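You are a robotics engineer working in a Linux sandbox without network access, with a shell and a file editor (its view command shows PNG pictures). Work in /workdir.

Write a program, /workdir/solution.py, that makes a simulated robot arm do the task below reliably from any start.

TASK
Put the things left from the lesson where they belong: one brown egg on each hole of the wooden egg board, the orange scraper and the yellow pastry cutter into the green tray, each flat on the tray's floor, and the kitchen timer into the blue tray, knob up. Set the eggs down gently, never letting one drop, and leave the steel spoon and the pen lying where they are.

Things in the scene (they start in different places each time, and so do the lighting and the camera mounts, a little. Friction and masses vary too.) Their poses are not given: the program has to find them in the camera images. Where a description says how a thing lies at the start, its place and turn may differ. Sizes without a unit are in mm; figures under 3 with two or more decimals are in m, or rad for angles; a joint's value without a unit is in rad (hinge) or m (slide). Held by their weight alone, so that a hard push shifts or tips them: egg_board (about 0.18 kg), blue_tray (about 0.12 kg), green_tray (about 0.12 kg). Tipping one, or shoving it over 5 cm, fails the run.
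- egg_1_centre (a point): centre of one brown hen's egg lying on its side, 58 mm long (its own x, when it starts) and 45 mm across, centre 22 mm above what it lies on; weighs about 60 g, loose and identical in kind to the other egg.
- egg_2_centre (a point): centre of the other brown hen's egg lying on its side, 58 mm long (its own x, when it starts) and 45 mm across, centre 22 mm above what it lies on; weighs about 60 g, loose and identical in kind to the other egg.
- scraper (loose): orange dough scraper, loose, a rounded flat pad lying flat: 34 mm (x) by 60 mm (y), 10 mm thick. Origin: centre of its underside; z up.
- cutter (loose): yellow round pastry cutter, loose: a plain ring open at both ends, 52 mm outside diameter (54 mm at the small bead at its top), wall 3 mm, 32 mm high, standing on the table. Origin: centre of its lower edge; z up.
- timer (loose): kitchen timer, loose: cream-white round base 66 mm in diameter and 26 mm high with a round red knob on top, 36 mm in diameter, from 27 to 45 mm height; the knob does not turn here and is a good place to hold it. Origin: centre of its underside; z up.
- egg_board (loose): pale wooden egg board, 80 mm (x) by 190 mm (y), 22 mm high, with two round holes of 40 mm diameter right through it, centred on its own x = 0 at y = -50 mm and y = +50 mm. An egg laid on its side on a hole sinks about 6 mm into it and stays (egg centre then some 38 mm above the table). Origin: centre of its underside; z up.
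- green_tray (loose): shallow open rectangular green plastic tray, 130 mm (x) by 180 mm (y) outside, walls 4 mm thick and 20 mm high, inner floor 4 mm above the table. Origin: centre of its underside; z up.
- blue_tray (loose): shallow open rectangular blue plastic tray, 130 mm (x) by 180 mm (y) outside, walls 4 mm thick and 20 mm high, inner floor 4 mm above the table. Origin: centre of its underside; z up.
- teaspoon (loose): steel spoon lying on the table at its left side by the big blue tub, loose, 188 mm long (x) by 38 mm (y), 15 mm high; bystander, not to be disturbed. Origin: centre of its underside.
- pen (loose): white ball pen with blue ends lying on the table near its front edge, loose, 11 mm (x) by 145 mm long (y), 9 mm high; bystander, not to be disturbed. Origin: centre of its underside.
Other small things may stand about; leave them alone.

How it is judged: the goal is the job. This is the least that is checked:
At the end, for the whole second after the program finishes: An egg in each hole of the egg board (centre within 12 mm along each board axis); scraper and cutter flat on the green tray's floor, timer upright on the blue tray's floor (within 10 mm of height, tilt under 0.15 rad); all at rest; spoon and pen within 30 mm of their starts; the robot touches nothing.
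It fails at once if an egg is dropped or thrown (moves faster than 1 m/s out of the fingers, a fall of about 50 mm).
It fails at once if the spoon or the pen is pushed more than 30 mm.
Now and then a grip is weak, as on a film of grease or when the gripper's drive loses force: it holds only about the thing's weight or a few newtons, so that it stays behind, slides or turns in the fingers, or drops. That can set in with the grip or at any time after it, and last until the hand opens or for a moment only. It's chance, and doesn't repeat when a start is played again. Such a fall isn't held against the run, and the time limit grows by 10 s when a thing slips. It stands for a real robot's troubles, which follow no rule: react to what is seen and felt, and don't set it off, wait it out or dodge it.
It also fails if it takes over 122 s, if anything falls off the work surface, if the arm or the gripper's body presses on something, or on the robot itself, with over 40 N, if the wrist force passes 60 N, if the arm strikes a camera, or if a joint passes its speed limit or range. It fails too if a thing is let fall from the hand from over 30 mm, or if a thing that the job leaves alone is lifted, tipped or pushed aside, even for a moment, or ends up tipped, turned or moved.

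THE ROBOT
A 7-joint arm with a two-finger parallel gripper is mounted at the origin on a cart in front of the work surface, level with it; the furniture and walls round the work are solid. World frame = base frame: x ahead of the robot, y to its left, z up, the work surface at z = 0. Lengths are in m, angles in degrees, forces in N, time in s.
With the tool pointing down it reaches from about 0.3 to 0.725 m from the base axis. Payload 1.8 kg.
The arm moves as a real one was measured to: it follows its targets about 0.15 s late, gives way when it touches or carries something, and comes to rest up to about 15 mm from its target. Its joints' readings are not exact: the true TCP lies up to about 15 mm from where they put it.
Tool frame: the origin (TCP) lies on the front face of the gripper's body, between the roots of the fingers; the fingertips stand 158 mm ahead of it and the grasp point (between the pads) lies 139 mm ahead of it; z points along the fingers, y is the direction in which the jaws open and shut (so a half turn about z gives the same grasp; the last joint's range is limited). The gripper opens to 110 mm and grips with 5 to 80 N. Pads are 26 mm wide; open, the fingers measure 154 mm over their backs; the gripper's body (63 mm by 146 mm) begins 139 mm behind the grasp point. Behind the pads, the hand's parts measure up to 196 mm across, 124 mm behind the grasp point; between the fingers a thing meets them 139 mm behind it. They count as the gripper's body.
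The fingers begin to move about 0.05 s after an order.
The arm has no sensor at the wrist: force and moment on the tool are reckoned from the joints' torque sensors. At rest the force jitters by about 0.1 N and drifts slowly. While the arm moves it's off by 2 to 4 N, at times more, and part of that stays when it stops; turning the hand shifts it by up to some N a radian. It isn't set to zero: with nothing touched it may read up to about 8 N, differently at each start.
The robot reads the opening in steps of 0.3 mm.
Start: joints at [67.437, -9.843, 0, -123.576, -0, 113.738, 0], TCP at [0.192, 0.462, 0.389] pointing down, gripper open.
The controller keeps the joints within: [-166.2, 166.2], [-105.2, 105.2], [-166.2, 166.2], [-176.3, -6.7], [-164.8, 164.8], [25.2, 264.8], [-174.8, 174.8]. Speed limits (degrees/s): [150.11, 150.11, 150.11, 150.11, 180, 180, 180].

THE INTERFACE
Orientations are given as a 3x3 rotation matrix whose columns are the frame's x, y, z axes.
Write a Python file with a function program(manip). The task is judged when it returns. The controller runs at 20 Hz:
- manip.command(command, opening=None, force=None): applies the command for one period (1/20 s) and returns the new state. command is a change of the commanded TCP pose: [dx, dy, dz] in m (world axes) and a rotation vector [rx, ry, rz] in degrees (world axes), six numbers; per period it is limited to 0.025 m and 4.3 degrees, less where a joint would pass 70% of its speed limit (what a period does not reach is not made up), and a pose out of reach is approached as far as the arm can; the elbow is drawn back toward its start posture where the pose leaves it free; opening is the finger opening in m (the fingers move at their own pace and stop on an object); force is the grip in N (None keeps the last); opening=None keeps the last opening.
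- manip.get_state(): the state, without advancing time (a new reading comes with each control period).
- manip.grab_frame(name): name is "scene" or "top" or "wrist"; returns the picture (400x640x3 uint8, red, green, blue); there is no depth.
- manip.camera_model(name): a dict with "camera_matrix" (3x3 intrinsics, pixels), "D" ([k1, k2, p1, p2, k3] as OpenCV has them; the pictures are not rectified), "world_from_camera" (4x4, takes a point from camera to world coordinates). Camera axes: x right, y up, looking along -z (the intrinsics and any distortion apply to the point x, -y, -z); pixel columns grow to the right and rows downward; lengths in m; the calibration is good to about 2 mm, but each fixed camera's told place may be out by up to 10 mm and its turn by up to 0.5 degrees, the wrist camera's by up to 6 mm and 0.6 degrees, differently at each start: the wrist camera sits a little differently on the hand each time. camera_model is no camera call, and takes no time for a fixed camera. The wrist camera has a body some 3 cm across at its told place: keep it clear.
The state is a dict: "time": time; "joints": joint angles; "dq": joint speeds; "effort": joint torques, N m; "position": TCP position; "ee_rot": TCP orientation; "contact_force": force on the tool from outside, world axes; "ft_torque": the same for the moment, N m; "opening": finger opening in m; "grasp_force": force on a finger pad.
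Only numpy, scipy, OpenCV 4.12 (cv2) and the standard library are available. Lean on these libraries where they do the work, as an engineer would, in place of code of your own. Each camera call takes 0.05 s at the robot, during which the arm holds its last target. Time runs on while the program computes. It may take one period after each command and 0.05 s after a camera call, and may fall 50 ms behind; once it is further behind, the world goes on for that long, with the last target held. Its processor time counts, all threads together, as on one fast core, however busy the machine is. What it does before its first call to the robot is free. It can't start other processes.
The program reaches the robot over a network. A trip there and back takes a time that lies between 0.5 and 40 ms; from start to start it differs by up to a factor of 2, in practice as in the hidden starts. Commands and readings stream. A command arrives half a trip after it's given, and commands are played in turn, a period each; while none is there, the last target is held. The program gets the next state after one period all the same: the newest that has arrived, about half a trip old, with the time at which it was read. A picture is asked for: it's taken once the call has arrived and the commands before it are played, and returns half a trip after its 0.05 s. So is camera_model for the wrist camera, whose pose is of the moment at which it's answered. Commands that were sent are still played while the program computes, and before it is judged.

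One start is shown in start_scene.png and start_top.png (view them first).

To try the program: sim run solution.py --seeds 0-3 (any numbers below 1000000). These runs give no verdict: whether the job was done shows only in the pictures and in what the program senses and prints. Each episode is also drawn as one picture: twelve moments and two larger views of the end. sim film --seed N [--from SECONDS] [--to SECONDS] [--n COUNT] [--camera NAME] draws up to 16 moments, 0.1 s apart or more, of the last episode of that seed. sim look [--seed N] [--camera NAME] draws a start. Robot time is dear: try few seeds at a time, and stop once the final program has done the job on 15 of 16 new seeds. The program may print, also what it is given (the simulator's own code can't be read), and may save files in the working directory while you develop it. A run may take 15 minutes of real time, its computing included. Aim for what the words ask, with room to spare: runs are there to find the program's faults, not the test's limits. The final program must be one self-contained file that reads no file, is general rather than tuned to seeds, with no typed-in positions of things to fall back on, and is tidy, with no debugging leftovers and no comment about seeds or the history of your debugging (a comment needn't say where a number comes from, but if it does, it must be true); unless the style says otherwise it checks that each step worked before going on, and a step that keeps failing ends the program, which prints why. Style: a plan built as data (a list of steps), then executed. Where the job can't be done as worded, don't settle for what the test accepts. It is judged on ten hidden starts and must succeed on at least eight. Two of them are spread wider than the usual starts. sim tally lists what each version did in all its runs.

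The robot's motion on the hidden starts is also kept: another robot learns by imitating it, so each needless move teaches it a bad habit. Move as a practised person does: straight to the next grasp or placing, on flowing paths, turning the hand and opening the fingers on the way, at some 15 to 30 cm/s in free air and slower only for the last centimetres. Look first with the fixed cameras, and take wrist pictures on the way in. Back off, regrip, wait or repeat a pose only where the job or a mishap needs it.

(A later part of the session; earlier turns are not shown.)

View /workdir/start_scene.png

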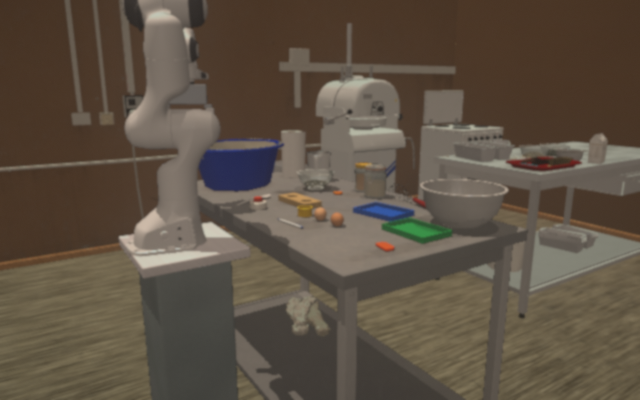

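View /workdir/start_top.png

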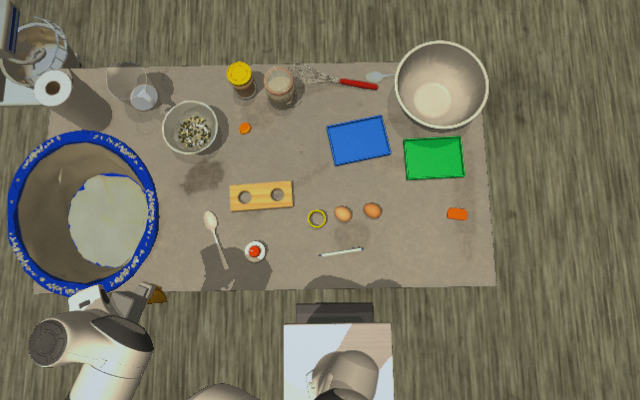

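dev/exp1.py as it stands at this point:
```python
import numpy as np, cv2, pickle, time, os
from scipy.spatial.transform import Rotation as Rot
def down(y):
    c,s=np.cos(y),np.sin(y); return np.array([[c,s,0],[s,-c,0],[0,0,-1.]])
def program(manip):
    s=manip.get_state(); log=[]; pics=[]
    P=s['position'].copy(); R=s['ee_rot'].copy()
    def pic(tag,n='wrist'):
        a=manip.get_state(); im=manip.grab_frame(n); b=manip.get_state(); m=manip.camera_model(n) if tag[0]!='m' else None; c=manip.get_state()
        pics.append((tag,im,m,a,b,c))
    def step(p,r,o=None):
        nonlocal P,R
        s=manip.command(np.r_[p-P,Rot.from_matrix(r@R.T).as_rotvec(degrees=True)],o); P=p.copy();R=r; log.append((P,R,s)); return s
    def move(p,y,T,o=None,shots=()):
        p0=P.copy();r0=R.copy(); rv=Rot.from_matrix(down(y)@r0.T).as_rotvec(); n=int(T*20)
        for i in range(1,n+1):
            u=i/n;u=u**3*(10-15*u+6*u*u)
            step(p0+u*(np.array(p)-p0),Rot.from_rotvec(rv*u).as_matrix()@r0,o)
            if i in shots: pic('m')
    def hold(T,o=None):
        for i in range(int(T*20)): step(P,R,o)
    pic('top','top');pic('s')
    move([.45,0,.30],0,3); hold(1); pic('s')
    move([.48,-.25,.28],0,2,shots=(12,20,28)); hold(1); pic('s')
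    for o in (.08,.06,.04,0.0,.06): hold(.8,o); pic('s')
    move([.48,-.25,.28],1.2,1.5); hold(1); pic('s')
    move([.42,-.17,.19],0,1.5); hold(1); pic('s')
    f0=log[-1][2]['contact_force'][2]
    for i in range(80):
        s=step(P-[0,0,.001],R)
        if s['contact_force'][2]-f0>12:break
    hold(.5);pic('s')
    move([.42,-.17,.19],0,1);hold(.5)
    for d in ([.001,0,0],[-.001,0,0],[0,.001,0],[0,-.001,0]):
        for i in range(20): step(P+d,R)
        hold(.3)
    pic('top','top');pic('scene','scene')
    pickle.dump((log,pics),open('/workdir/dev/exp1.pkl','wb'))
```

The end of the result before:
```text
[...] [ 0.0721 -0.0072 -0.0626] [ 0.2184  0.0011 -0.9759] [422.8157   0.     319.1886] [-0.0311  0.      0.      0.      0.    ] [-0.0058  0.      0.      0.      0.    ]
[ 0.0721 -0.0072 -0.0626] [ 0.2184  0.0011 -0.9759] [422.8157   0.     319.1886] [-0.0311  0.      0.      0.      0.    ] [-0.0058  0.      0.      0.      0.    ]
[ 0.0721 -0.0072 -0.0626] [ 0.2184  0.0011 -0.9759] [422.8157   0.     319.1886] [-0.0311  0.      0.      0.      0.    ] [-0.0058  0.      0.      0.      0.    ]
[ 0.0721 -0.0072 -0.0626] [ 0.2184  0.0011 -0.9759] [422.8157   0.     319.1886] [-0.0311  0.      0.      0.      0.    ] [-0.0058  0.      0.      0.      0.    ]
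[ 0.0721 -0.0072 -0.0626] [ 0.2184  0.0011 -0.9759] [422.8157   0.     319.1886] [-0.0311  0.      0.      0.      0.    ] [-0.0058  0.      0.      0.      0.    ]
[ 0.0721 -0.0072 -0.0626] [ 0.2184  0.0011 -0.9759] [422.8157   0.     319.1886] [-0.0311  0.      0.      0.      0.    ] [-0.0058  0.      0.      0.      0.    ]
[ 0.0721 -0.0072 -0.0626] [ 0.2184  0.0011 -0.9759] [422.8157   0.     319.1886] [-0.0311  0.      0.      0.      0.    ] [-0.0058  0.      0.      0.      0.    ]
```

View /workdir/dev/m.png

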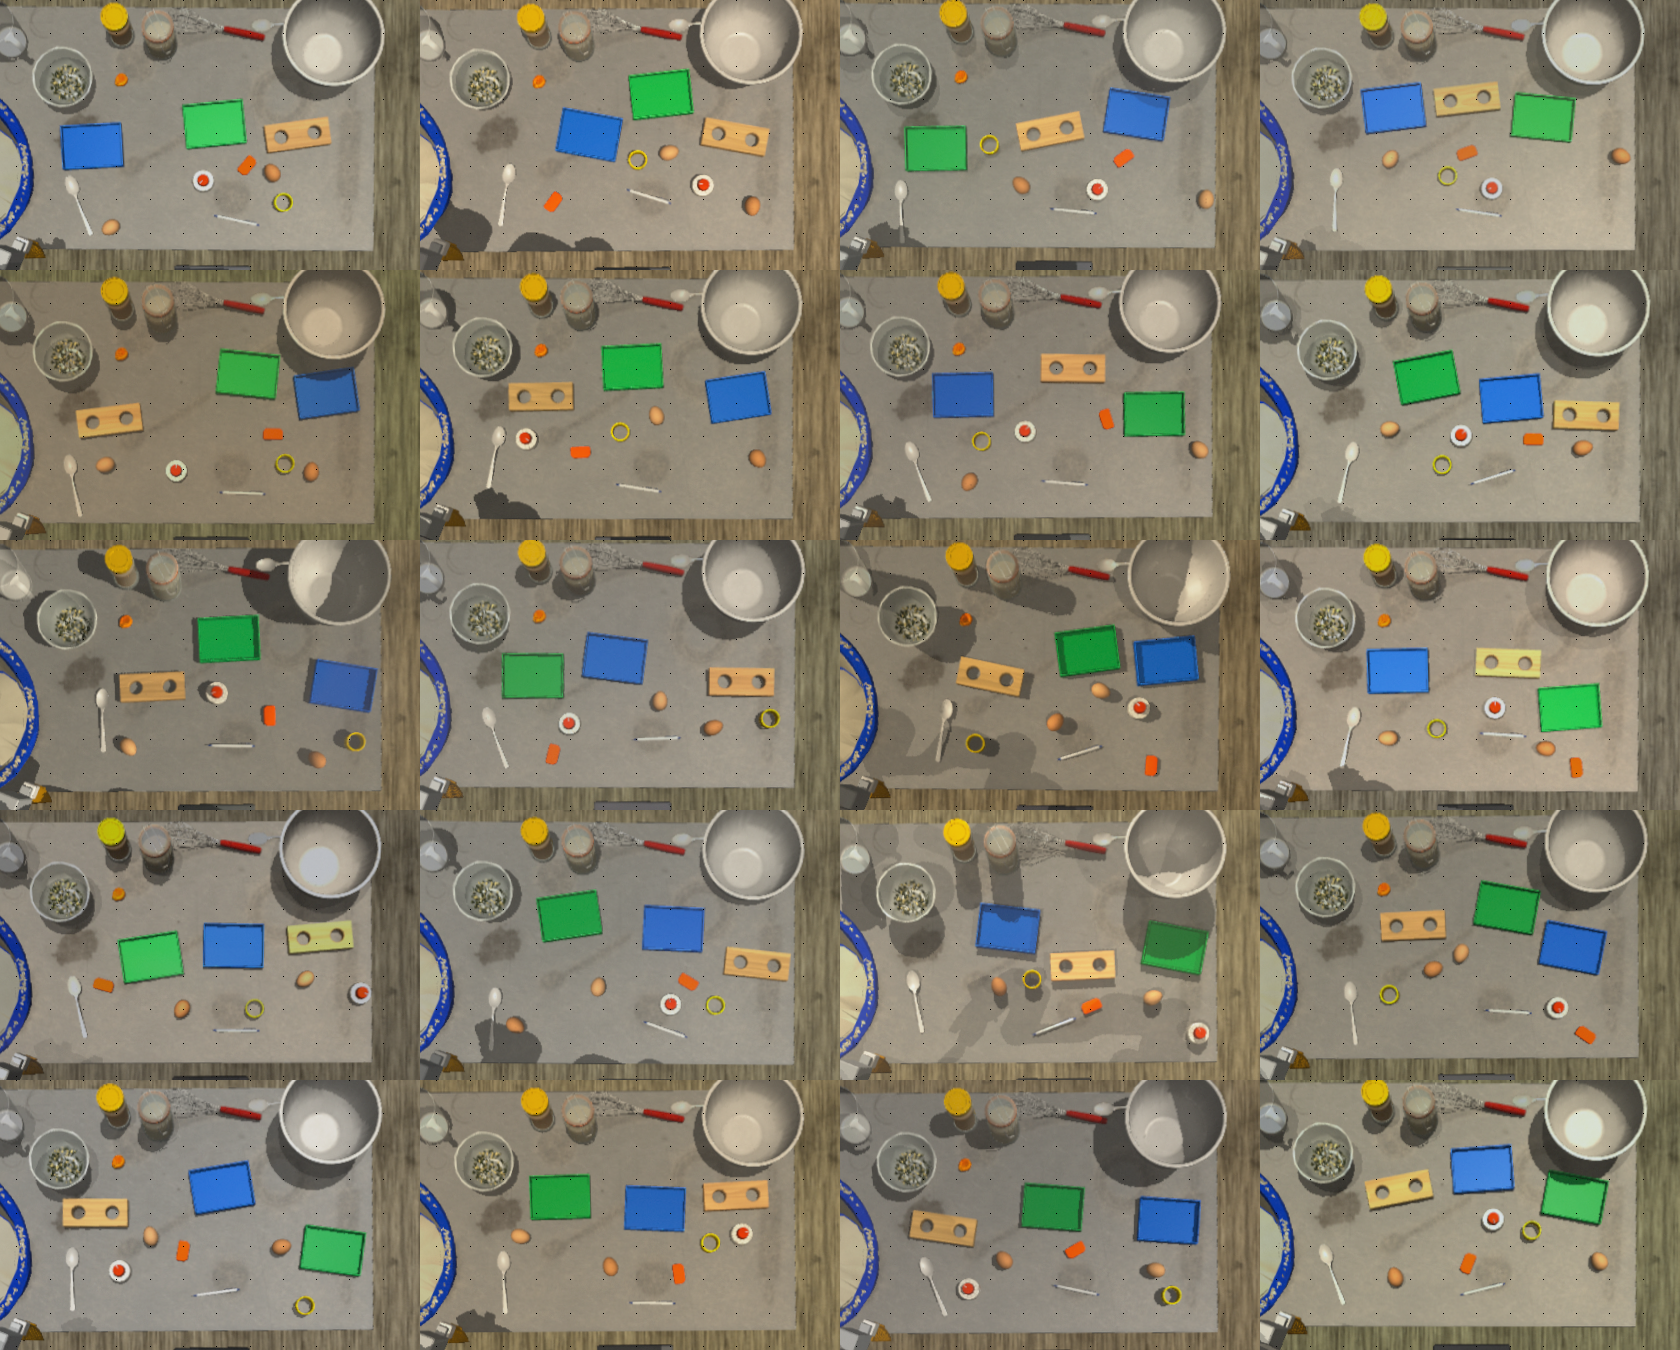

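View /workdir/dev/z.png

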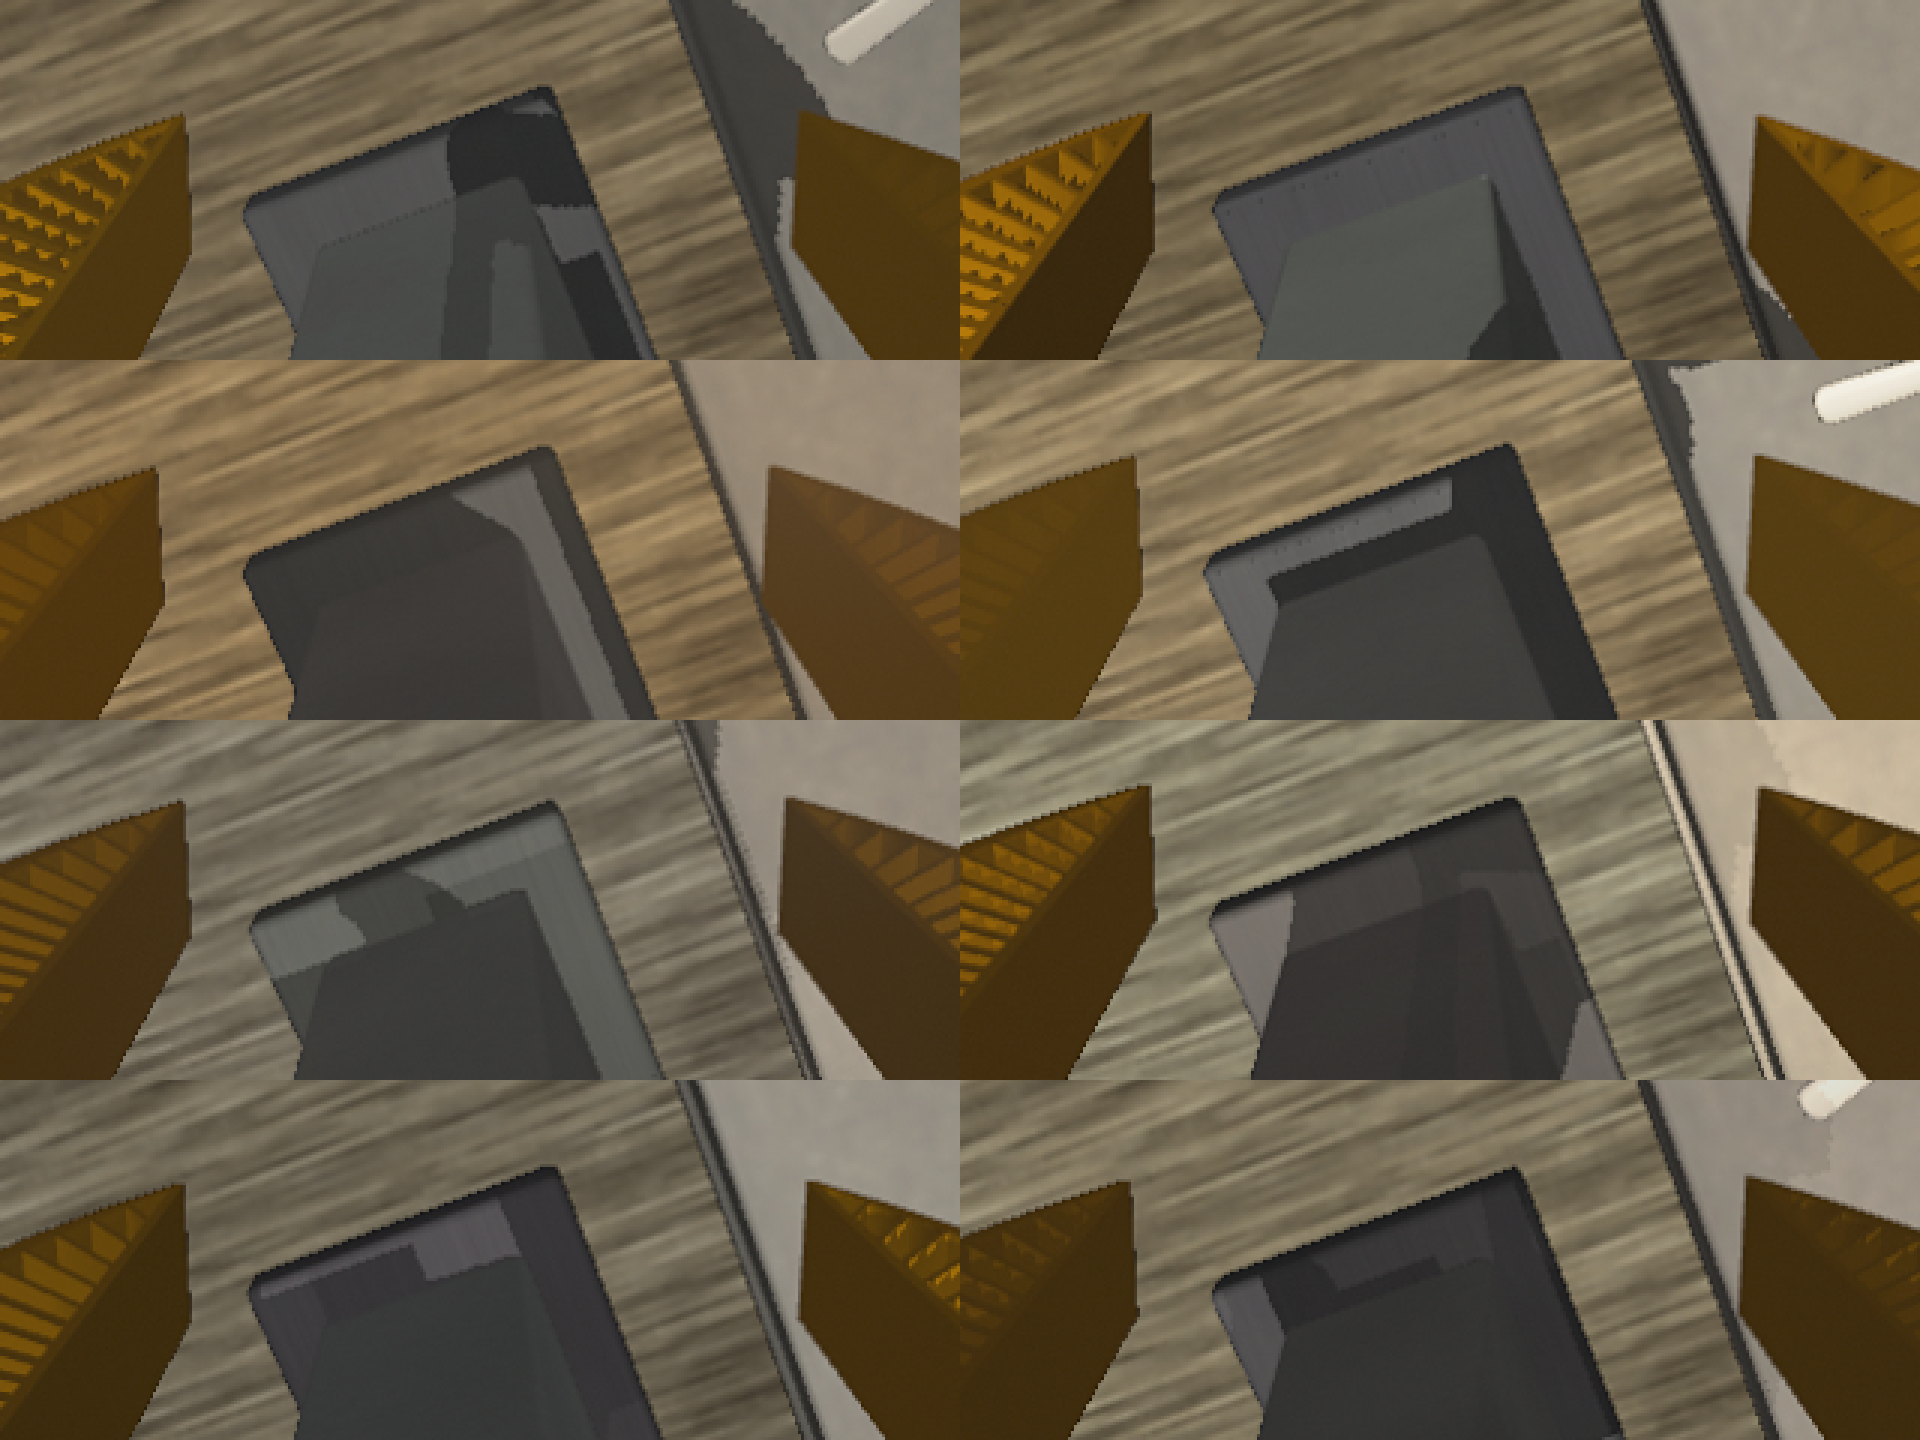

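```bash
cd /workdir; cat > dev/b.py <<'E'
exec(open('dev/a.py').read().split("X,Y=")[0])
from scipy.optimize import least_squares
np.set_printoptions(precision=2)
def hsv(im,w):
    return cv2.cvtColor((im/w).astype('f'),cv2.COLOR_RGB2HSV)
S=[];C=[]
for k,d in enumerate(D):
    im=d['top'][0];w=np.median(im[130:270,200:480].reshape(-1,3),0);h=hsv(im,w)
    S.append((h[30:310,100:560,1]*255).astype('u1'))
    m=(h[...,1]>.3).astype('u1');m[:110]=0;m[280:]=0;m[:,175:]=0;m[:,495:]=0
    n,l,st,c=cv2.connectedComponentsWithStats(m)
    o=sorted((st[i,4],)+tuple(np.median(h[l==i],0)) for i in range(1,n) if st[i,4]>60)
    hw=hsv(d['wrist'][0],w)
    if k%2==0:print(k,w,' | '.join('%d h%.0f s%.2f v%.1f'%x for x in o),'floor',np.median(h[100:300,520:560].reshape(-1,3),0),'fing',hw[260,215],hw[260,455])
    f=(hw[...,1]>.5).astype('u1');n,l=cv2.connectedComponents(cv2.morphologyEx(f,cv2.MORPH_OPEN,np.ones((2,2))))
    cs=[]
    for u,sg in((200,1),(470,-1)):
        y,x=np.nonzero((l==l[275,u])&(f>0))
        for dv in (-1,.25):
            i=np.argmax(sg*x+dv*y);cs+=[x[i],y[i]]
    C.append(cs)
C=np.array(C);print(np.median(C,0),C.mean(0),C.std(0),C[:,4]-C[:,0])
s=d['s'];m=d['wrist'][1]
print(proj(m,np.array([[.013,-.0552,.158],[-.013,-.0552,.158],[.013,.0552,.158],[-.013,.0552,.158]])@s['ee_rot'].T+s['position']))
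cv2.imwrite('dev/m.png',np.vstack([np.hstack(S[i:i+4]) for i in range(12,32,4)]))
# finger profile
def ray(m,uv):
    q=cv2.undistortPoints(np.array(uv,'d').reshape(-1,1,2),m['camera_matrix'],m['D'])[:,0];return np.c_[q[:,0],-q[:,1],-np.ones(len(q))]@m['world_from_camera'][:3,:3].T
k=np.argmin(np.abs(C-C.mean(0)).sum(1));d=D[k];print(k,C[k]);w=np.median(d['top'][0][130:270,200:480].reshape(-1,3),0);f=hsv(d['wrist'][0],w)[...,1]>.5
o=s['ee_rot'].T@(m['world_from_camera'][:3,3]-s['position'])
for u in range(220,0,-25):
    v=200+np.argmax(f[200:,u]);r=ray(m,[u,v])[0]@s['ee_rot'];print((o+r*(.013-o[0])/r[0])*1e3)
for v in range(280,400,25):
    u=np.nonzero(f[v,:240])[0].max();r=ray(m,[u,v])[0]@s['ee_rot'];print('in',(o+r*(-.0552-o[1])/r[1])*1e3)
cv2.imwrite('dev/z.png',cv2.resize(D[0]['scene'][0][100:280,160:540,::-1],None,fx=4,fy=4))
m=D[0]['top'][1];ms=D[0]['scene'][1]
for nm,uv in (('bowl',[[450,125],[497,82],[402,82],[450,37]]),('tub',[[156,205]]),('seed',[[192,146]])):
  for z in (.08,.12,.16,.2):
    r=ray(m,uv);o=m['world_from_camera'][:3,3];P=o+r*((z-o[2])/r[:,2:]);print(nm,z,P[0],((proj(ms,P)-[160,100])*4).round().ravel())
E
python3 dev/b.py
```

View /workdir/dev/m.png

View /workdir/dev/z.png

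```text
0 [147. 141. 125.] 108 h229 s0.61 v1.3 | 5032 h226 s0.87 v1.3 floor [38.05  0.24  0.91] fing [39.73  0.76  0.52] [38.21  0.74  0.52]
2 [148. 138. 115.] 116 h229 s0.66 v1.2 | 4634 h226 s0.88 v1.3 floor [42.2   0.23  0.92] fing [37.69  0.74  0.54] [33.89  0.5   0.57]
4 [162. 154. 136.] 116 h228 s0.66 v1.1 | 3962 h227 s0.90 v1.1 floor [57.52  0.06  0.71] fing [36.41  0.63  0.41] [35.09  0.56  0.41]
6 [141. 136. 125.] 109 h230 s0.62 v1.1 | 137 h38 s0.71 v0.6 | 4916 h228 s0.82 v1.1 floor [42.04  0.14  0.73] fing [40.55  0.78  0.43] [38.6   0.78  0.47]
8 [171. 156. 128.] 4809 h227 s0.91 v1.2 floor [137.71   0.05   0.72] fing [39.93  0.77  0.42] [38.74  0.77  0.42]
10 [159. 149. 129.] 102 h231 s0.56 v1.2 | 4381 h230 s0.75 v1.2 floor [37.57  0.24  0.91] fing [39.61  0.77  0.51] [39.4   0.8   0.51]
12 [153. 148. 133.] 93 h41 s0.85 v0.6 | 5055 h226 s0.90 v1.2 floor [45.8   0.17  0.79] fing [39.12  0.78  0.51] [38.85  0.75  0.48]
14 [149. 144. 129.] 101 h231 s0.58 v1.2 | 4938 h230 s0.73 v1.2 floor [39.06  0.24  0.88] fing [39.33  0.68  0.6 ] [37.59  0.61  0.6 ]
16 [138. 125. 104.] 4990 h229 s0.73 v1.2 floor [73.25  0.18  0.86] fing [39.42  0.76  0.55] [39.64  0.73  0.54]
18 [145. 137. 122.] 4619 h229 s0.73 v1.2 floor [51.    0.2   0.86] fing [37.6   0.51  0.59] [39.46  0.75  0.53]
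20 [131. 125. 111.] 105 h228 s0.64 v1.3 | 4408 h226 s0.87 v1.3 floor [38.92  0.24  0.99] fing [37.46  0.65  0.63] [38.42  0.69  0.62]
22 [135. 125. 106.] 124 h40 s0.76 v0.6 | 4739 h226 s0.87 v1.3 floor [39.54  0.24  0.9 ] fing [39.11  0.78  0.55] [39.82  0.81  0.64]
24 [153. 146. 132.] 116 h229 s0.69 v1.0 | 5146 h228 s0.86 v1.0 floor [43.68  0.11  0.67] fing [38.76  0.71  0.37] [40.81  0.7   0.35]
26 [146. 137. 121.] 89 h35 s0.43 v0.7 | 4844 h230 s0.71 v1.3 floor [44.89  0.22  0.98] fing [41.44  0.91  0.92] [40.04  0.78  0.56]
28 [151. 148. 140.] 709 h226 s0.90 v1.1 | 3503 h226 s0.89 v1.2 floor [39.73  0.2   0.84] fing [39.96  0.76  0.47] [39.96  0.76  0.47]
30 [138. 133. 123.] 140 h38 s0.71 v1.0 | 4799 h229 s0.76 v1.2 floor [38.98  0.25  0.92] fing [40.68  0.78  0.7 ] [40.31  0.74  0.51]
[228.5 224.5 231.  269.  436.5 225.  434.  269. ] [227.78 223.91 230.06 267.22 424.44 227.97 420.66 270.75] [ 4.76  4.99  4.78  6.37 76.44 12.57 75.99 13.8 ] [ 208  205  221  209  205  206  210  208  208  238  203  203  211  206  210  254  211  209  207 -224  208  209  210  205  206  208  206  205  206  209  204  209]
[[230.96 219.68]
 [233.19 265.01]
 [435.12 219.57]
 [432.28 264.89]]
10 [223 227 225 270 426 226 423 269]
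[ 13.   -58.27 145.51]
[ 13.   -66.62 129.82]
[ 13.   -73.88 116.17]
[ 13.   -79.28 101.71]
[ 13.   -83.95  89.22]
[ 13.   -87.09  76.5 ]
[ 13.   -92.6   70.33]
[ 13.   -90.91  53.97]
[  13.   -106.62   65.18]
in [ -7.93 -55.2  125.18]
in [ -8.29 -55.2   99.72]
in [ -8.57 -55.2   79.76]
in [ -8.78 -55.2   63.68]
in [ -8.95 -55.2   50.43]
bowl 0.08 [ 0.72 -0.33  0.08] [1116.  412. 1384.  418. 1108.  362. 1359.  365.]
bowl 0.12 [ 0.71 -0.32  0.12] [1093.  362. 1354.  367. 1088.  319. 1332.  321.]
bowl 0.16 [ 0.7  -0.31  0.16] [1071.  313. 1323.  316. 1068.  276. 1305.  277.]
bowl 0.2 [ 0.68 -0.3   0.2 ] [1048.  263. 1291.  264. 1047.  232. 1277.  231.]
tub 0.08 [0.49 0.52 0.08] [380. 311.]
tub 0.12 [0.48 0.5  0.12] [378. 277.]
tub 0.16 [0.47 0.49 0.16] [376. 242.]
tub 0.2 [0.47 0.47 0.2 ] [375. 206.]
seed 0.08 [0.66 0.42 0.08] [561. 302.]
seed 0.12 [0.65 0.41 0.12] [556. 269.]
seed 0.16 [0.64 0.4  0.16] [550. 234.]
seed 0.2 [0.62 0.39 0.2 ] [545. 199.]
```

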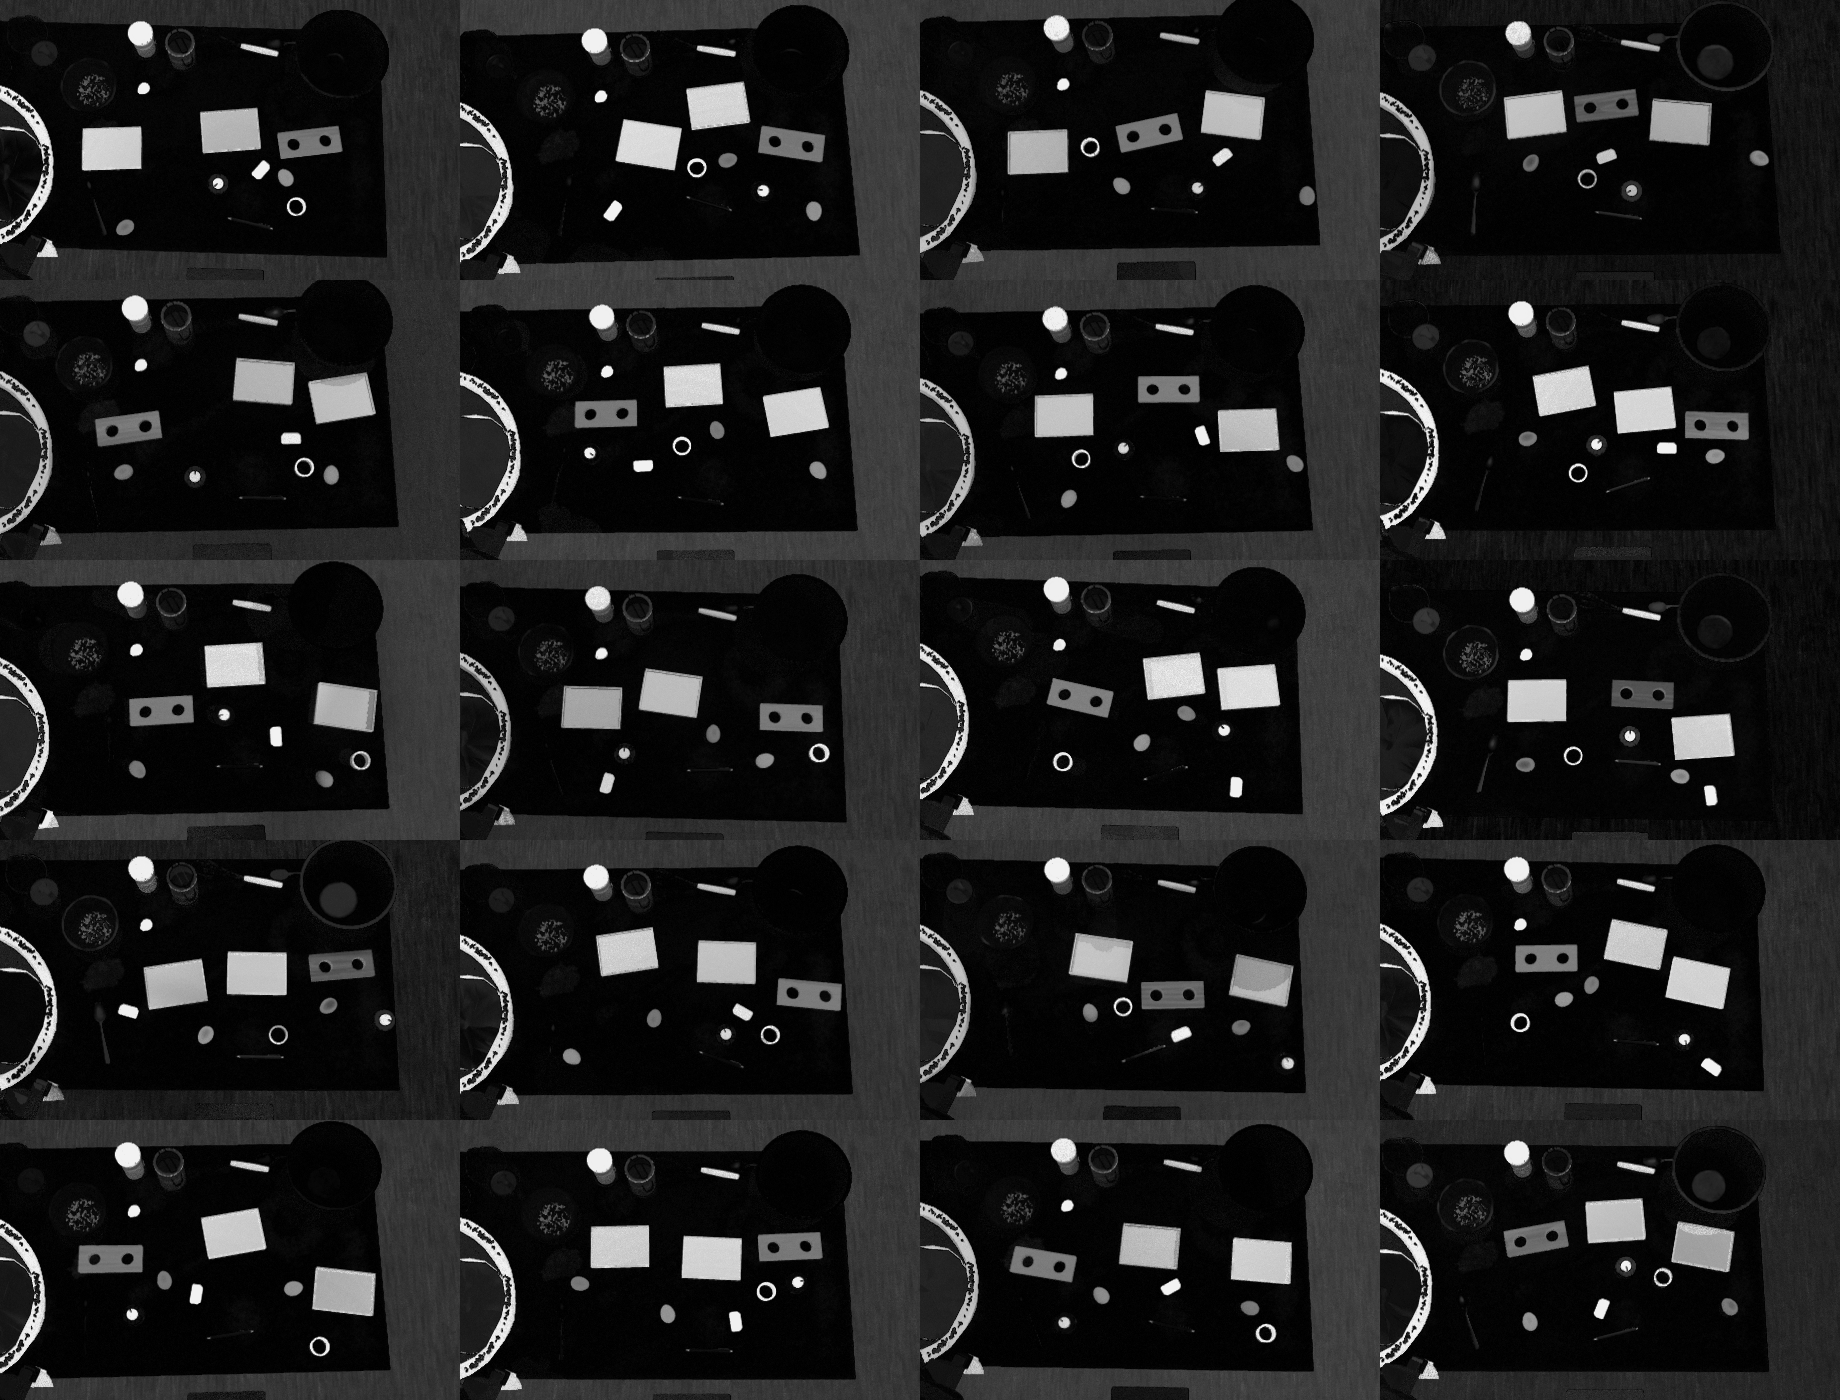

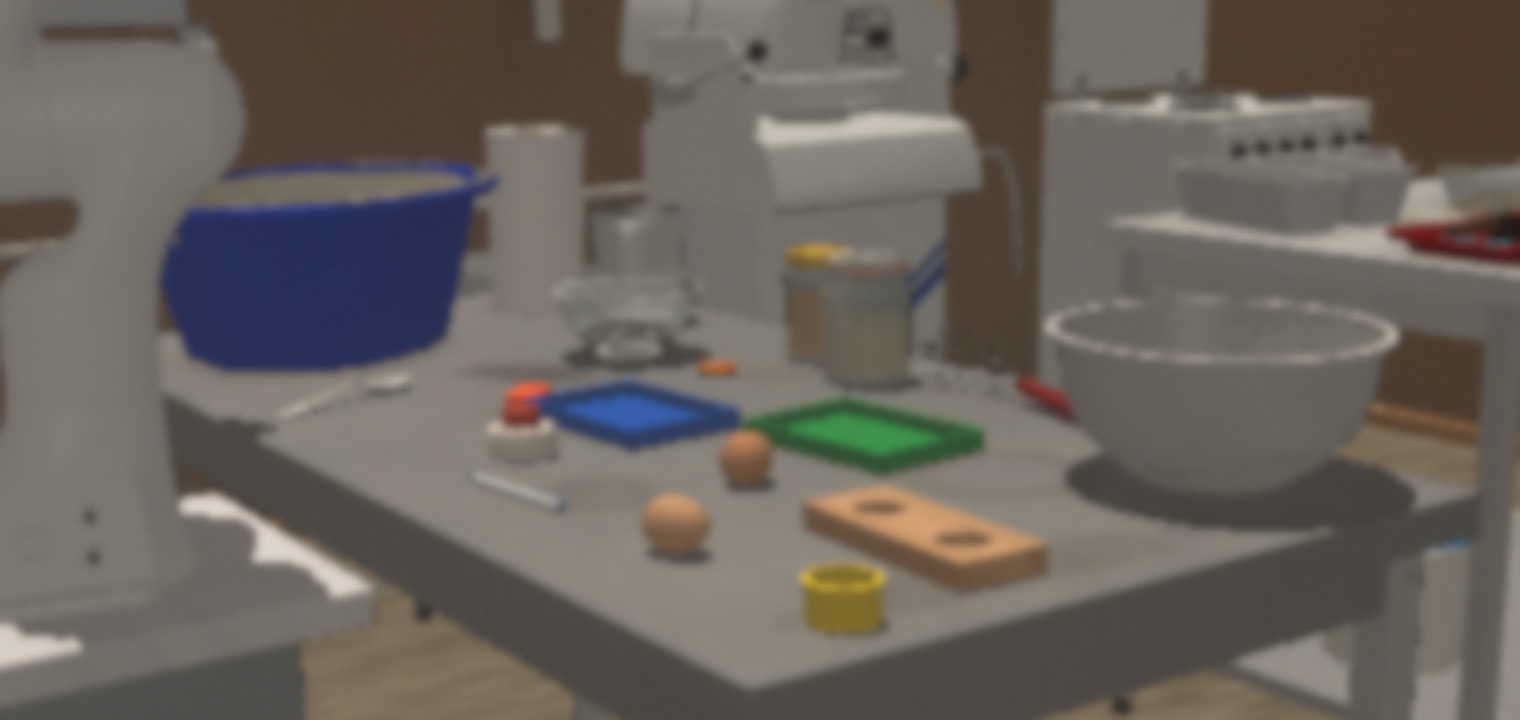

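```bash
cd /workdir; cat > dev/c.py <<'E'
exec(open('dev/a.py').read().split("X,Y=")[0])
from scipy.spatial.transform import Rotation as Rot
from scipy.optimize import least_squares
np.set_printoptions(precision=2)
log,pics=pickle.load(open('dev/exp1.pkl','rb'))
DH=[(0,.333,0),(0,0,-90),(0,.316,90),(.0825,0,90),(-.0825,.384,-90),(0,0,90),(.088,0,90)]
def jac(q,p):
    R=np.eye(3);o=np.zeros(3);J=[]
    for (a,d,al),t in zip(DH,q):
        o=o+R[:,0]*a;R=R@Rot.from_euler('XZ',[al,t],degrees=True).as_matrix();o=o+R[:,2]*d;J.append(np.r_[np.cross(R[:,2],p-o),R[:,2]])
    return np.array(J).T,R.T@(p-o)
E=[];V=[]
for P,R,s in log:
    J,f=jac(s['joints'],s['position']);e=np.r_[P-s['position'],Rot.from_matrix(R@s['ee_rot'].T).as_rotvec()]
    E.append(np.degrees(np.linalg.pinv(J)@e));V.append(s['dq'])
E=np.array(E);V=np.array(V);print(f*1e3)
ok=np.array([not 18.7<l[2]['time']<20.5 for l in log])
for j in range(7):
    A=np.c_[V[:,j],np.tanh(V[:,j]/.5)][ok];c=np.linalg.lstsq(A,E[ok,j],rcond=None)[0];print(j,c*[100,1],(A@c-E[ok,j]).std())
for i in list(range(50,80,6))+list(range(295,340,4))+list(range(365,len(log),6)):print(round(log[i][2]['time'],2),E[i],V[i],log[i][2]['joints'][2].round(1))
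for p in pics[6:12]:
    im=p[1].astype(float);o=p[4]['opening'];r=[]
    if o<.01:continue
    for sg in(-1,1):
        s=p[4];u=int(proj(p[2],np.array([0,sg*o/2,.158])@s['ee_rot'].T+s['position'])[0]);pr=im[240:260,u-7:u+8];c=(pr[...,0]-pr[...,2]).mean(0);a=(c-c[-2:].mean())/(c[:2].mean()-c[-2:].mean());r.append(u-7.5+a.sum())
    print(o,r,r[1]-r[0],(r[1]-r[0])/o)
print(pics[6][1][250,228:240].T)
# tub rim
def ray(m,uv):
    q=cv2.undistortPoints(np.array(uv,'d').reshape(-1,1,2),m['camera_matrix'],m['D'])[:,0];return np.c_[q[:,0],-q[:,1],-np.ones(len(q))]@m['world_from_camera'][:3,:3].T
out=[]
for d in D[:2]:
  im=d['top'][0].astype(int);b=((im[...,2]>im[...,0]+40)).astype('u1');b[:,170:]=0;c=cv2.convexHull(cv2.findNonZero(b))[:,0];m=d['top'][1]
  sc=cv2.resize(d['scene'][0][100:220,160:360,::-1],None,fx=4,fy=4)
  for z,col in((.2,(0,0,255)),(.22,(0,255,0)),(.24,(0,255,255))):
    r=ray(m,c);o=m['world_from_camera'][:3,3];P=o+r*((z-o[2])/r[:,2:]);print(z,cv2.minEnclosingCircle((P[:,:2]*1e3).astype('f')))
    for u in (proj(d['scene'][1],P)-[159.5,99.5])*4:cv2.circle(sc,tuple(u.astype(int)),1,col,-1)
  out.append(sc)
cv2.imwrite('dev/z.png',np.hstack(out))
E
python3 dev/c.py; sed -i 's/m\[:,175:\]=0/m[:,:175]=0/' dev/b.py; sed -i 's#dev/z.png#dev/z2.png#' dev/b.py; python3 dev/b.py | head -16 | cut -d' ' -f5- | sed 's/floor.*//'
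```

View /workdir/dev/z.png

```text
[  0.   -0.  190.5]
0 [13.14 -0.16] 0.3599619574582356
1 [20.14  1.05] 0.6939956559372443
2 [15.71 -0.25] 0.47392162447929187
3 [24.26  0.6 ] 0.6359077948169289
4 [20.14  0.74] 0.39074074290005867
5 [18.53  1.46] 0.782738237511849
6 [19.21  1.52] 1.0674333764488253
2.69 [-0.95  2.85 -1.17  1.9   0.46  1.3   1.28] [-14.39  14.94  -1.65   9.37  -0.     4.7   -0.03] -22.0
2.99 [-0.11  1.13 -0.4   0.82  0.98  0.9   0.76] [-6.12  6.39  0.33  4.31  3.22  1.03 -0.  ] -22.1
3.29 [ 0.05  0.5  -0.18  0.3   0.71  0.89  0.32] [-6.54  0.52  7.26 -0.05  2.36 -0.04 -0.  ] -20.7
3.59 [ 0.08  0.56 -0.28  0.29  0.75  0.95 -0.16] [-6.46  0.49  6.27  0.02  1.75  0.02 -0.05] -18.6
3.89 [ 0.12  0.53 -0.35  0.28  0.81  0.99 -0.58] [-5.74  0.46  5.76  0.01  1.57  0.    0.03] -16.8
15.8 [ 0.36 -2.    0.1  -3.26  0.25  3.41  9.59] [  2.18  -2.58   1.68 -14.8   -0.05  13.9   56.33] 1.8
16.0 [ 0.11 -1.63  0.04 -1.68  0.04  1.86  3.47] [ 0.72 -1.2  -0.02 -4.54 -0.    5.02 22.04] 1.9
16.2 [ 0.08 -1.43  0.05 -1.37 -0.03  1.47  1.35] [-0.03 -0.75  0.02  0.03  0.01  0.13  3.95] 1.9
16.4 [ 0.08 -1.36  0.06 -1.37 -0.04  1.46  0.99] [-0.01  0.03 -0.01 -0.03  0.01 -0.04  0.63] 1.9
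16.6 [ 0.07 -1.36  0.06 -1.36 -0.04  1.46  0.92] [-0.02  0.01  0.    0.    0.02 -0.02  0.12] 1.9
16.8 [ 0.07 -1.36  0.06 -1.36 -0.04  1.46  0.91] [ 0.09 -0.    0.   -0.01  0.04 -0.01  0.1 ] 1.9
17.0 [ 0.06 -1.36  0.05 -1.36 -0.04  1.46  0.89] [ 0.11 -0.02 -0.   -0.01 -0.01  0.    0.04] 1.9
17.27 [ 0.05 -0.81  0.03 -1.4  -0.07  2.03  0.9 ] [ 0.02 -0.01 -0.05 -1.22 -0.    1.48  0.03] 1.9
17.48 [ 0.04 -0.26  0.02 -1.07 -0.1   2.18  0.91] [ 0.11  0.01  0.02 -2.37  0.02  2.95  0.13] 1.9
17.68 [ 0.03  0.31  0.01 -0.71 -0.14  2.24  0.92] [ 0.11  0.04 -0.01 -2.07 -0.04  2.8   0.07] 1.9
17.88 [ 0.02  0.81  0.   -0.42 -0.17  2.32  0.93] [ 0.07  1.32 -0.01 -1.35 -0.02  3.11  0.09] 1.9
18.07 [ 0.02  0.91 -0.02 -0.33 -0.21  2.29  0.95] [ 0.1   3.18  0.02 -0.33  0.02  3.51  0.07] 1.9
19.38 [ 0.04  2.31 -0.09 -0.2  -0.4   3.36  0.86] [ 0.25 -0.02 -0.26 -0.39 -0.02  0.73  0.15] 1.7
19.68 [ 0.04  2.32 -0.09 -0.19 -0.39  3.34  0.83] [ 0.17  0.02 -0.24  0.02 -0.02  0.03 -0.  ] 1.6
20.06 [ 0.03  1.93 -0.08 -0.17 -0.36  2.93  0.81] [ 0.12  0.03 -0.11  0.02 -0.02  0.04  0.02] 1.6
20.36 [ 0.03 -0.92 -0.06  0.01 -0.22 -0.17  0.69] [ 0.07 -0.81 -0.08 -0.    0.02 -0.01  0.28] 1.5
20.66 [ 0.01 -2.88 -0.03 -0.2  -0.09 -3.16  0.6 ] [ 0.12 -7.72 -0.15  1.98  0.02 -4.46 -0.02] 1.5
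20.96 [-0.02 -0.98 -0.02 -0.2  -0.08 -1.62  0.58] [ 0.14 -2.36 -0.11 -0.    0.01 -2.84  0.02] 1.5
21.26 [-0.01 -0.91 -0.02 -0.2  -0.08 -1.42  0.58] [ 0.08  0.01 -0.1  -0.   -0.07 -0.01  0.03] 1.4
21.56 [ 0.07 -0.38  0.06  0.5  -0.11 -1.58  0.79] [ 0.5  -0.01 -0.02  0.01 -0.01  0.02  0.01] 1.4
21.86 [ 0.07  0.43  0.06  1.28 -0.15 -1.82  1.05] [ 0.92  0.03 -0.    1.84  0.   -0.01  0.64] 1.4
22.16 [ 0.08  1.18  0.07  1.74 -0.19 -1.82  1.11] [ 0.88  1.16 -0.    2.47 -0.02 -0.9   0.85] 1.4
22.46 [ 0.05  0.96  0.02  1.48 -0.21 -1.8   1.04] [ 0.82  3.11 -0.    3.62  0.   -0.6   0.82] 1.4
22.76 [-0.02  0.26 -0.06  0.69 -0.19 -1.6   0.86] [ 0.01 -0.02 -0.02  0.01 -0.   -0.37 -0.04] 1.4
23.06 [-0.11 -0.54 -0.13 -0.35 -0.14 -1.09  0.55] [-0.02  0.01 -0.92 -0.44 -0.05 -0.49 -0.  ] 1.3
23.36 [-0.13 -1.34 -0.14 -0.97 -0.1  -0.82  0.25] [-0.01  0.02 -0.76 -1.7   0.01  0.   -0.01] 1.1
23.66 [-0.15 -2.07 -0.16 -1.52 -0.07 -0.57 -0.05] [ 0.   -1.29 -0.79 -2.25  0.01 -0.01 -0.02] 0.8
23.96 [-0.09 -1.49 -0.09 -0.88 -0.08 -0.59 -0.04] [ 0.   -1.1  -0.   -0.59  0.   -0.01  0.02] 0.7
24.26 [ 0.23 -1.72  0.22 -1.17 -0.08 -0.49  0.65] [ 1.28 -0.45  0.01 -0.97  0.02 -0.   -0.01] 0.7
24.56 [ 0.27 -1.75  0.25 -1.2  -0.07 -0.4   1.26] [ 2.18 -1.23 -0.01 -1.35 -0.02 -0.05  1.36] 0.7
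24.86 [ 0.29 -1.72  0.28 -1.2  -0.05 -0.32  1.38] [ 1.58 -1.01  0.83 -1.24 -0.01 -0.02  2.37] 0.8
25.16 [ 0.08 -1.54  0.08 -0.98 -0.04 -0.3   0.97] [ 0.81 -0.68  0.   -0.64  0.01  0.    0.97] 1.0
25.46 [-0.17 -1.28 -0.17 -0.69 -0.05 -0.36  0.46] [-0.02  0.   -0.06 -0.03  0.01  0.02  0.  ] 1.0
25.76 [-0.37 -0.98 -0.37 -0.3  -0.08 -0.45 -0.24] [-0.03 -0.01 -2.4   0.   -0.02 -0.   -0.02] 0.7
26.06 [-0.4  -0.67 -0.41  0.06 -0.1  -0.54 -0.94] [-0.69  0.01 -1.38  0.62 -0.02  0.01  0.03] 0.1
26.36 [-0.31 -0.45 -0.31  0.15 -0.1  -0.6  -1.23] [-1.2   0.01 -1.14  0.57 -0.01  0.04 -1.73] -0.2
0.11039999999999998 [np.float64(232.3766404199475), np.float64(434.44091514882274)] 202.06427472887523 1830.2923435586526
0.08009999999999999 [np.float64(260.53302097278004), np.float64(406.73693693693696)] 146.20391596415692 1825.26736534528
0.06 [np.float64(278.79714285714283), np.float64(388.4674759505268)] 109.67033309338399 1827.8388848897332
0.0399 [np.float64(297.0224576271186), np.float64(370.1532407407407)] 73.1307831136221 1832.8517071083234
0.06 [np.float64(278.8098591549296), np.float64(388.4725526075023)] 109.66269345257268 1827.7115575428782
[[ 80  79  80  79  86 125 135 134 134 134 134 134]
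 [ 57  57  57  55  67 118 131 130 129 128 129 128]
 [ 17  15  16  13  42 103 122 120 119 119 119 119]]
0.2 ((662.2325439453125, 746.033447265625), 424.5013427734375)
0.22 ((655.6039428710938, 733.6422729492188), 417.07562255859375)
0.24 ((648.9752807617188, 721.2510986328125), 409.6498718261719)
0.2 ((659.6610107421875, 752.6119995117188), 424.681640625)
0.22 ((652.958740234375, 740.0619506835938), 417.4159851074219)
0.24 ((646.25634765625, 727.511962890625), 410.1502685546875)
106 h14 s0.94 v1.5 | 124 h28 s0.95 v1.5 | 215 h29 s0.46 v1.4 | 216 h51 s0.92 v1.3 | 217 h27 s0.56 v1.3 | 229 h22 s0.95 v1.7 | 1544 h31 s0.46 v1.5 | 2501 h139 s0.79 v1.2 | 2621 h217 s0.82 v1.6 
101 h14 s0.94 v1.5 | 112 h28 s0.94 v1.5 | 163 h57 s0.91 v1.3 | 217 h30 s0.47 v1.4 | 225 h28 s0.57 v1.3 | 244 h23 s0.95 v1.6 | 1507 h38 s0.49 v1.5 | 2657 h138 s0.79 v1.2 | 2699 h217 s0.84 v1.6 
101 h17 s0.93 v1.3 | 125 h33 s0.94 v1.3 | 176 h62 s0.88 v1.1 | 204 h32 s0.42 v1.3 | 220 h28 s0.56 v1.2 | 230 h30 s0.94 v1.3 | 1415 h52 s0.37 v1.3 | 2480 h140 s0.83 v1.2 | 2649 h216 s0.84 v1.6 
96 h9 s0.72 v1.3 | 110 h33 s0.94 v1.3 | 148 h60 s0.65 v1.1 | 200 h25 s0.50 v1.2 | 203 h29 s0.41 v1.3 | 220 h24 s0.76 v1.3 | 1217 h53 s0.33 v1.3 | 2480 h220 s0.72 v1.5 | 2495 h138 s0.69 v1.3 
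95 h17 s0.94 v1.3 | 142 h66 s0.81 v1.1 | 214 h33 s0.42 v1.3 | 219 h29 s0.56 v1.2 | 223 h30 s0.94 v1.3 | 1323 h66 s0.34 v1.3 | 2494 h218 s0.81 v1.5 | 2513 h139 s0.82 v1.3 
107 h13 s0.86 v1.4 | 121 h29 s0.94 v1.4 | 156 h58 s0.85 v1.2 | 191 h29 s0.44 v1.3 | 200 h26 s0.53 v1.2 | 224 h24 s0.95 v1.5 | 1457 h35 s0.46 v1.4 | 2405 h139 s0.70 v1.1 | 2478 h217 s0.79 v1.6 
96 h15 s0.94 v1.4 | 119 h31 s0.95 v1.4 | 146 h60 s0.88 v1.2 | 207 h27 s0.57 v1.2 | 209 h29 s0.46 v1.3 | 212 h26 s0.95 v1.5 | 1403 h33 s0.46 v1.4 | 2436 h140 s0.71 v1.4 | 2535 h217 s0.82 v1.6 
102 h10 s0.78 v1.5 | 115 h30 s0.95 v1.5 | 168 h53 s0.75 v1.2 | 212 h27 s0.52 v1.2 | 220 h29 s0.44 v1.3 | 227 h21 s0.87 v1.6 | 1466 h36 s0.47 v1.5 | 2588 h139 s0.70 v1.2 | 2607 h219 s0.75 v1.5 
101 h12 s0.82 v1.5 | 120 h31 s0.93 v1.4 | 157 h60 s0.75 v1.2 | 213 h30 s0.45 v1.4 | 219 h27 s0.54 v1.2 | 224 h25 s0.90 v1.5 | 1509 h39 s0.44 v1.5 | 2506 h136 s0.70 v1.3 | 2619 h219 s0.75 v1.5 
95 h10 s0.81 v1.5 | 121 h29 s0.94 v1.4 | 140 h53 s0.73 v1.2 | 208 h26 s0.52 v1.2 | 208 h29 s0.47 v1.3 | 213 h24 s0.95 v1.6 | 1398 h33 s0.49 v1.5 | 2436 h220 s0.76 v1.4 | 2513 h140 s0.74 v1.2 
108 h13 s0.88 v1.5 | 130 h28 s0.94 v1.5 | 186 h25 s0.45 v1.3 | 189 h47 s0.57 v1.2 | 212 h30 s0.46 v1.5 | 230 h20 s0.95 v1.8 | 1499 h35 s0.48 v1.4 | 2473 h143 s0.84 v1.2 | 2565 h222 s0.68 v1.5 
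105 h13 s0.93 v1.5 | 117 h28 s0.92 v1.1 | 164 h51 s0.89 v1.2 | 194 h30 s0.47 v1.5 | 215 h28 s0.57 v1.3 | 238 h21 s0.95 v1.7 | 1451 h37 s0.49 v1.5 | 2434 h141 s0.86 v1.2 | 2488 h217 s0.86 v1.6 
112 h16 s0.89 v1.2 | 118 h35 s0.94 v1.2 | 130 h62 s0.59 v1.1 | 197 h34 s0.42 v1.2 | 218 h28 s0.55 v1.2 | 225 h31 s0.94 v1.3 | 1306 h69 s0.36 v1.3 | 2563 h139 s0.70 v1.3 | 2582 h217 s0.77 v1.5 
116 h12 s0.79 v1.6 | 144 h51 s0.78 v1.3 | 200 h30 s0.42 v1.5 | 204 h26 s0.49 v1.2 | 230 h23 s0.92 v1.6 | 1439 h40 s0.40 v1.6 | 2464 h135 s0.60 v0.8 | 2488 h219 s0.75 v1.6 
106 h14 s0.95 v1.5 | 128 h30 s0.95 v1.4 | 163 h53 s0.87 v1.2 | 204 h29 s0.47 v1.3 | 217 h27 s0.56 v1.2 | 224 h25 s0.95 v1.5 | 1522 h38 s0.46 v1.5 | 2520 h217 s0.79 v1.5 | 2643 h141 s0.69 v1.2 
106 h10 s0.80 v1.4 | 122 h28 s0.94 v1.4 | 185 h55 s0.87 v1.2 | 200 h29 s0.46 v1.3 | 206 h26 s0.53 v1.2 | 223 h21 s0.95 v1.7 | 1465 h36 s0.48 v1.3 | 2442 h140 s0.73 v1.0 | 2540 h217 s0.80 v1.5
```

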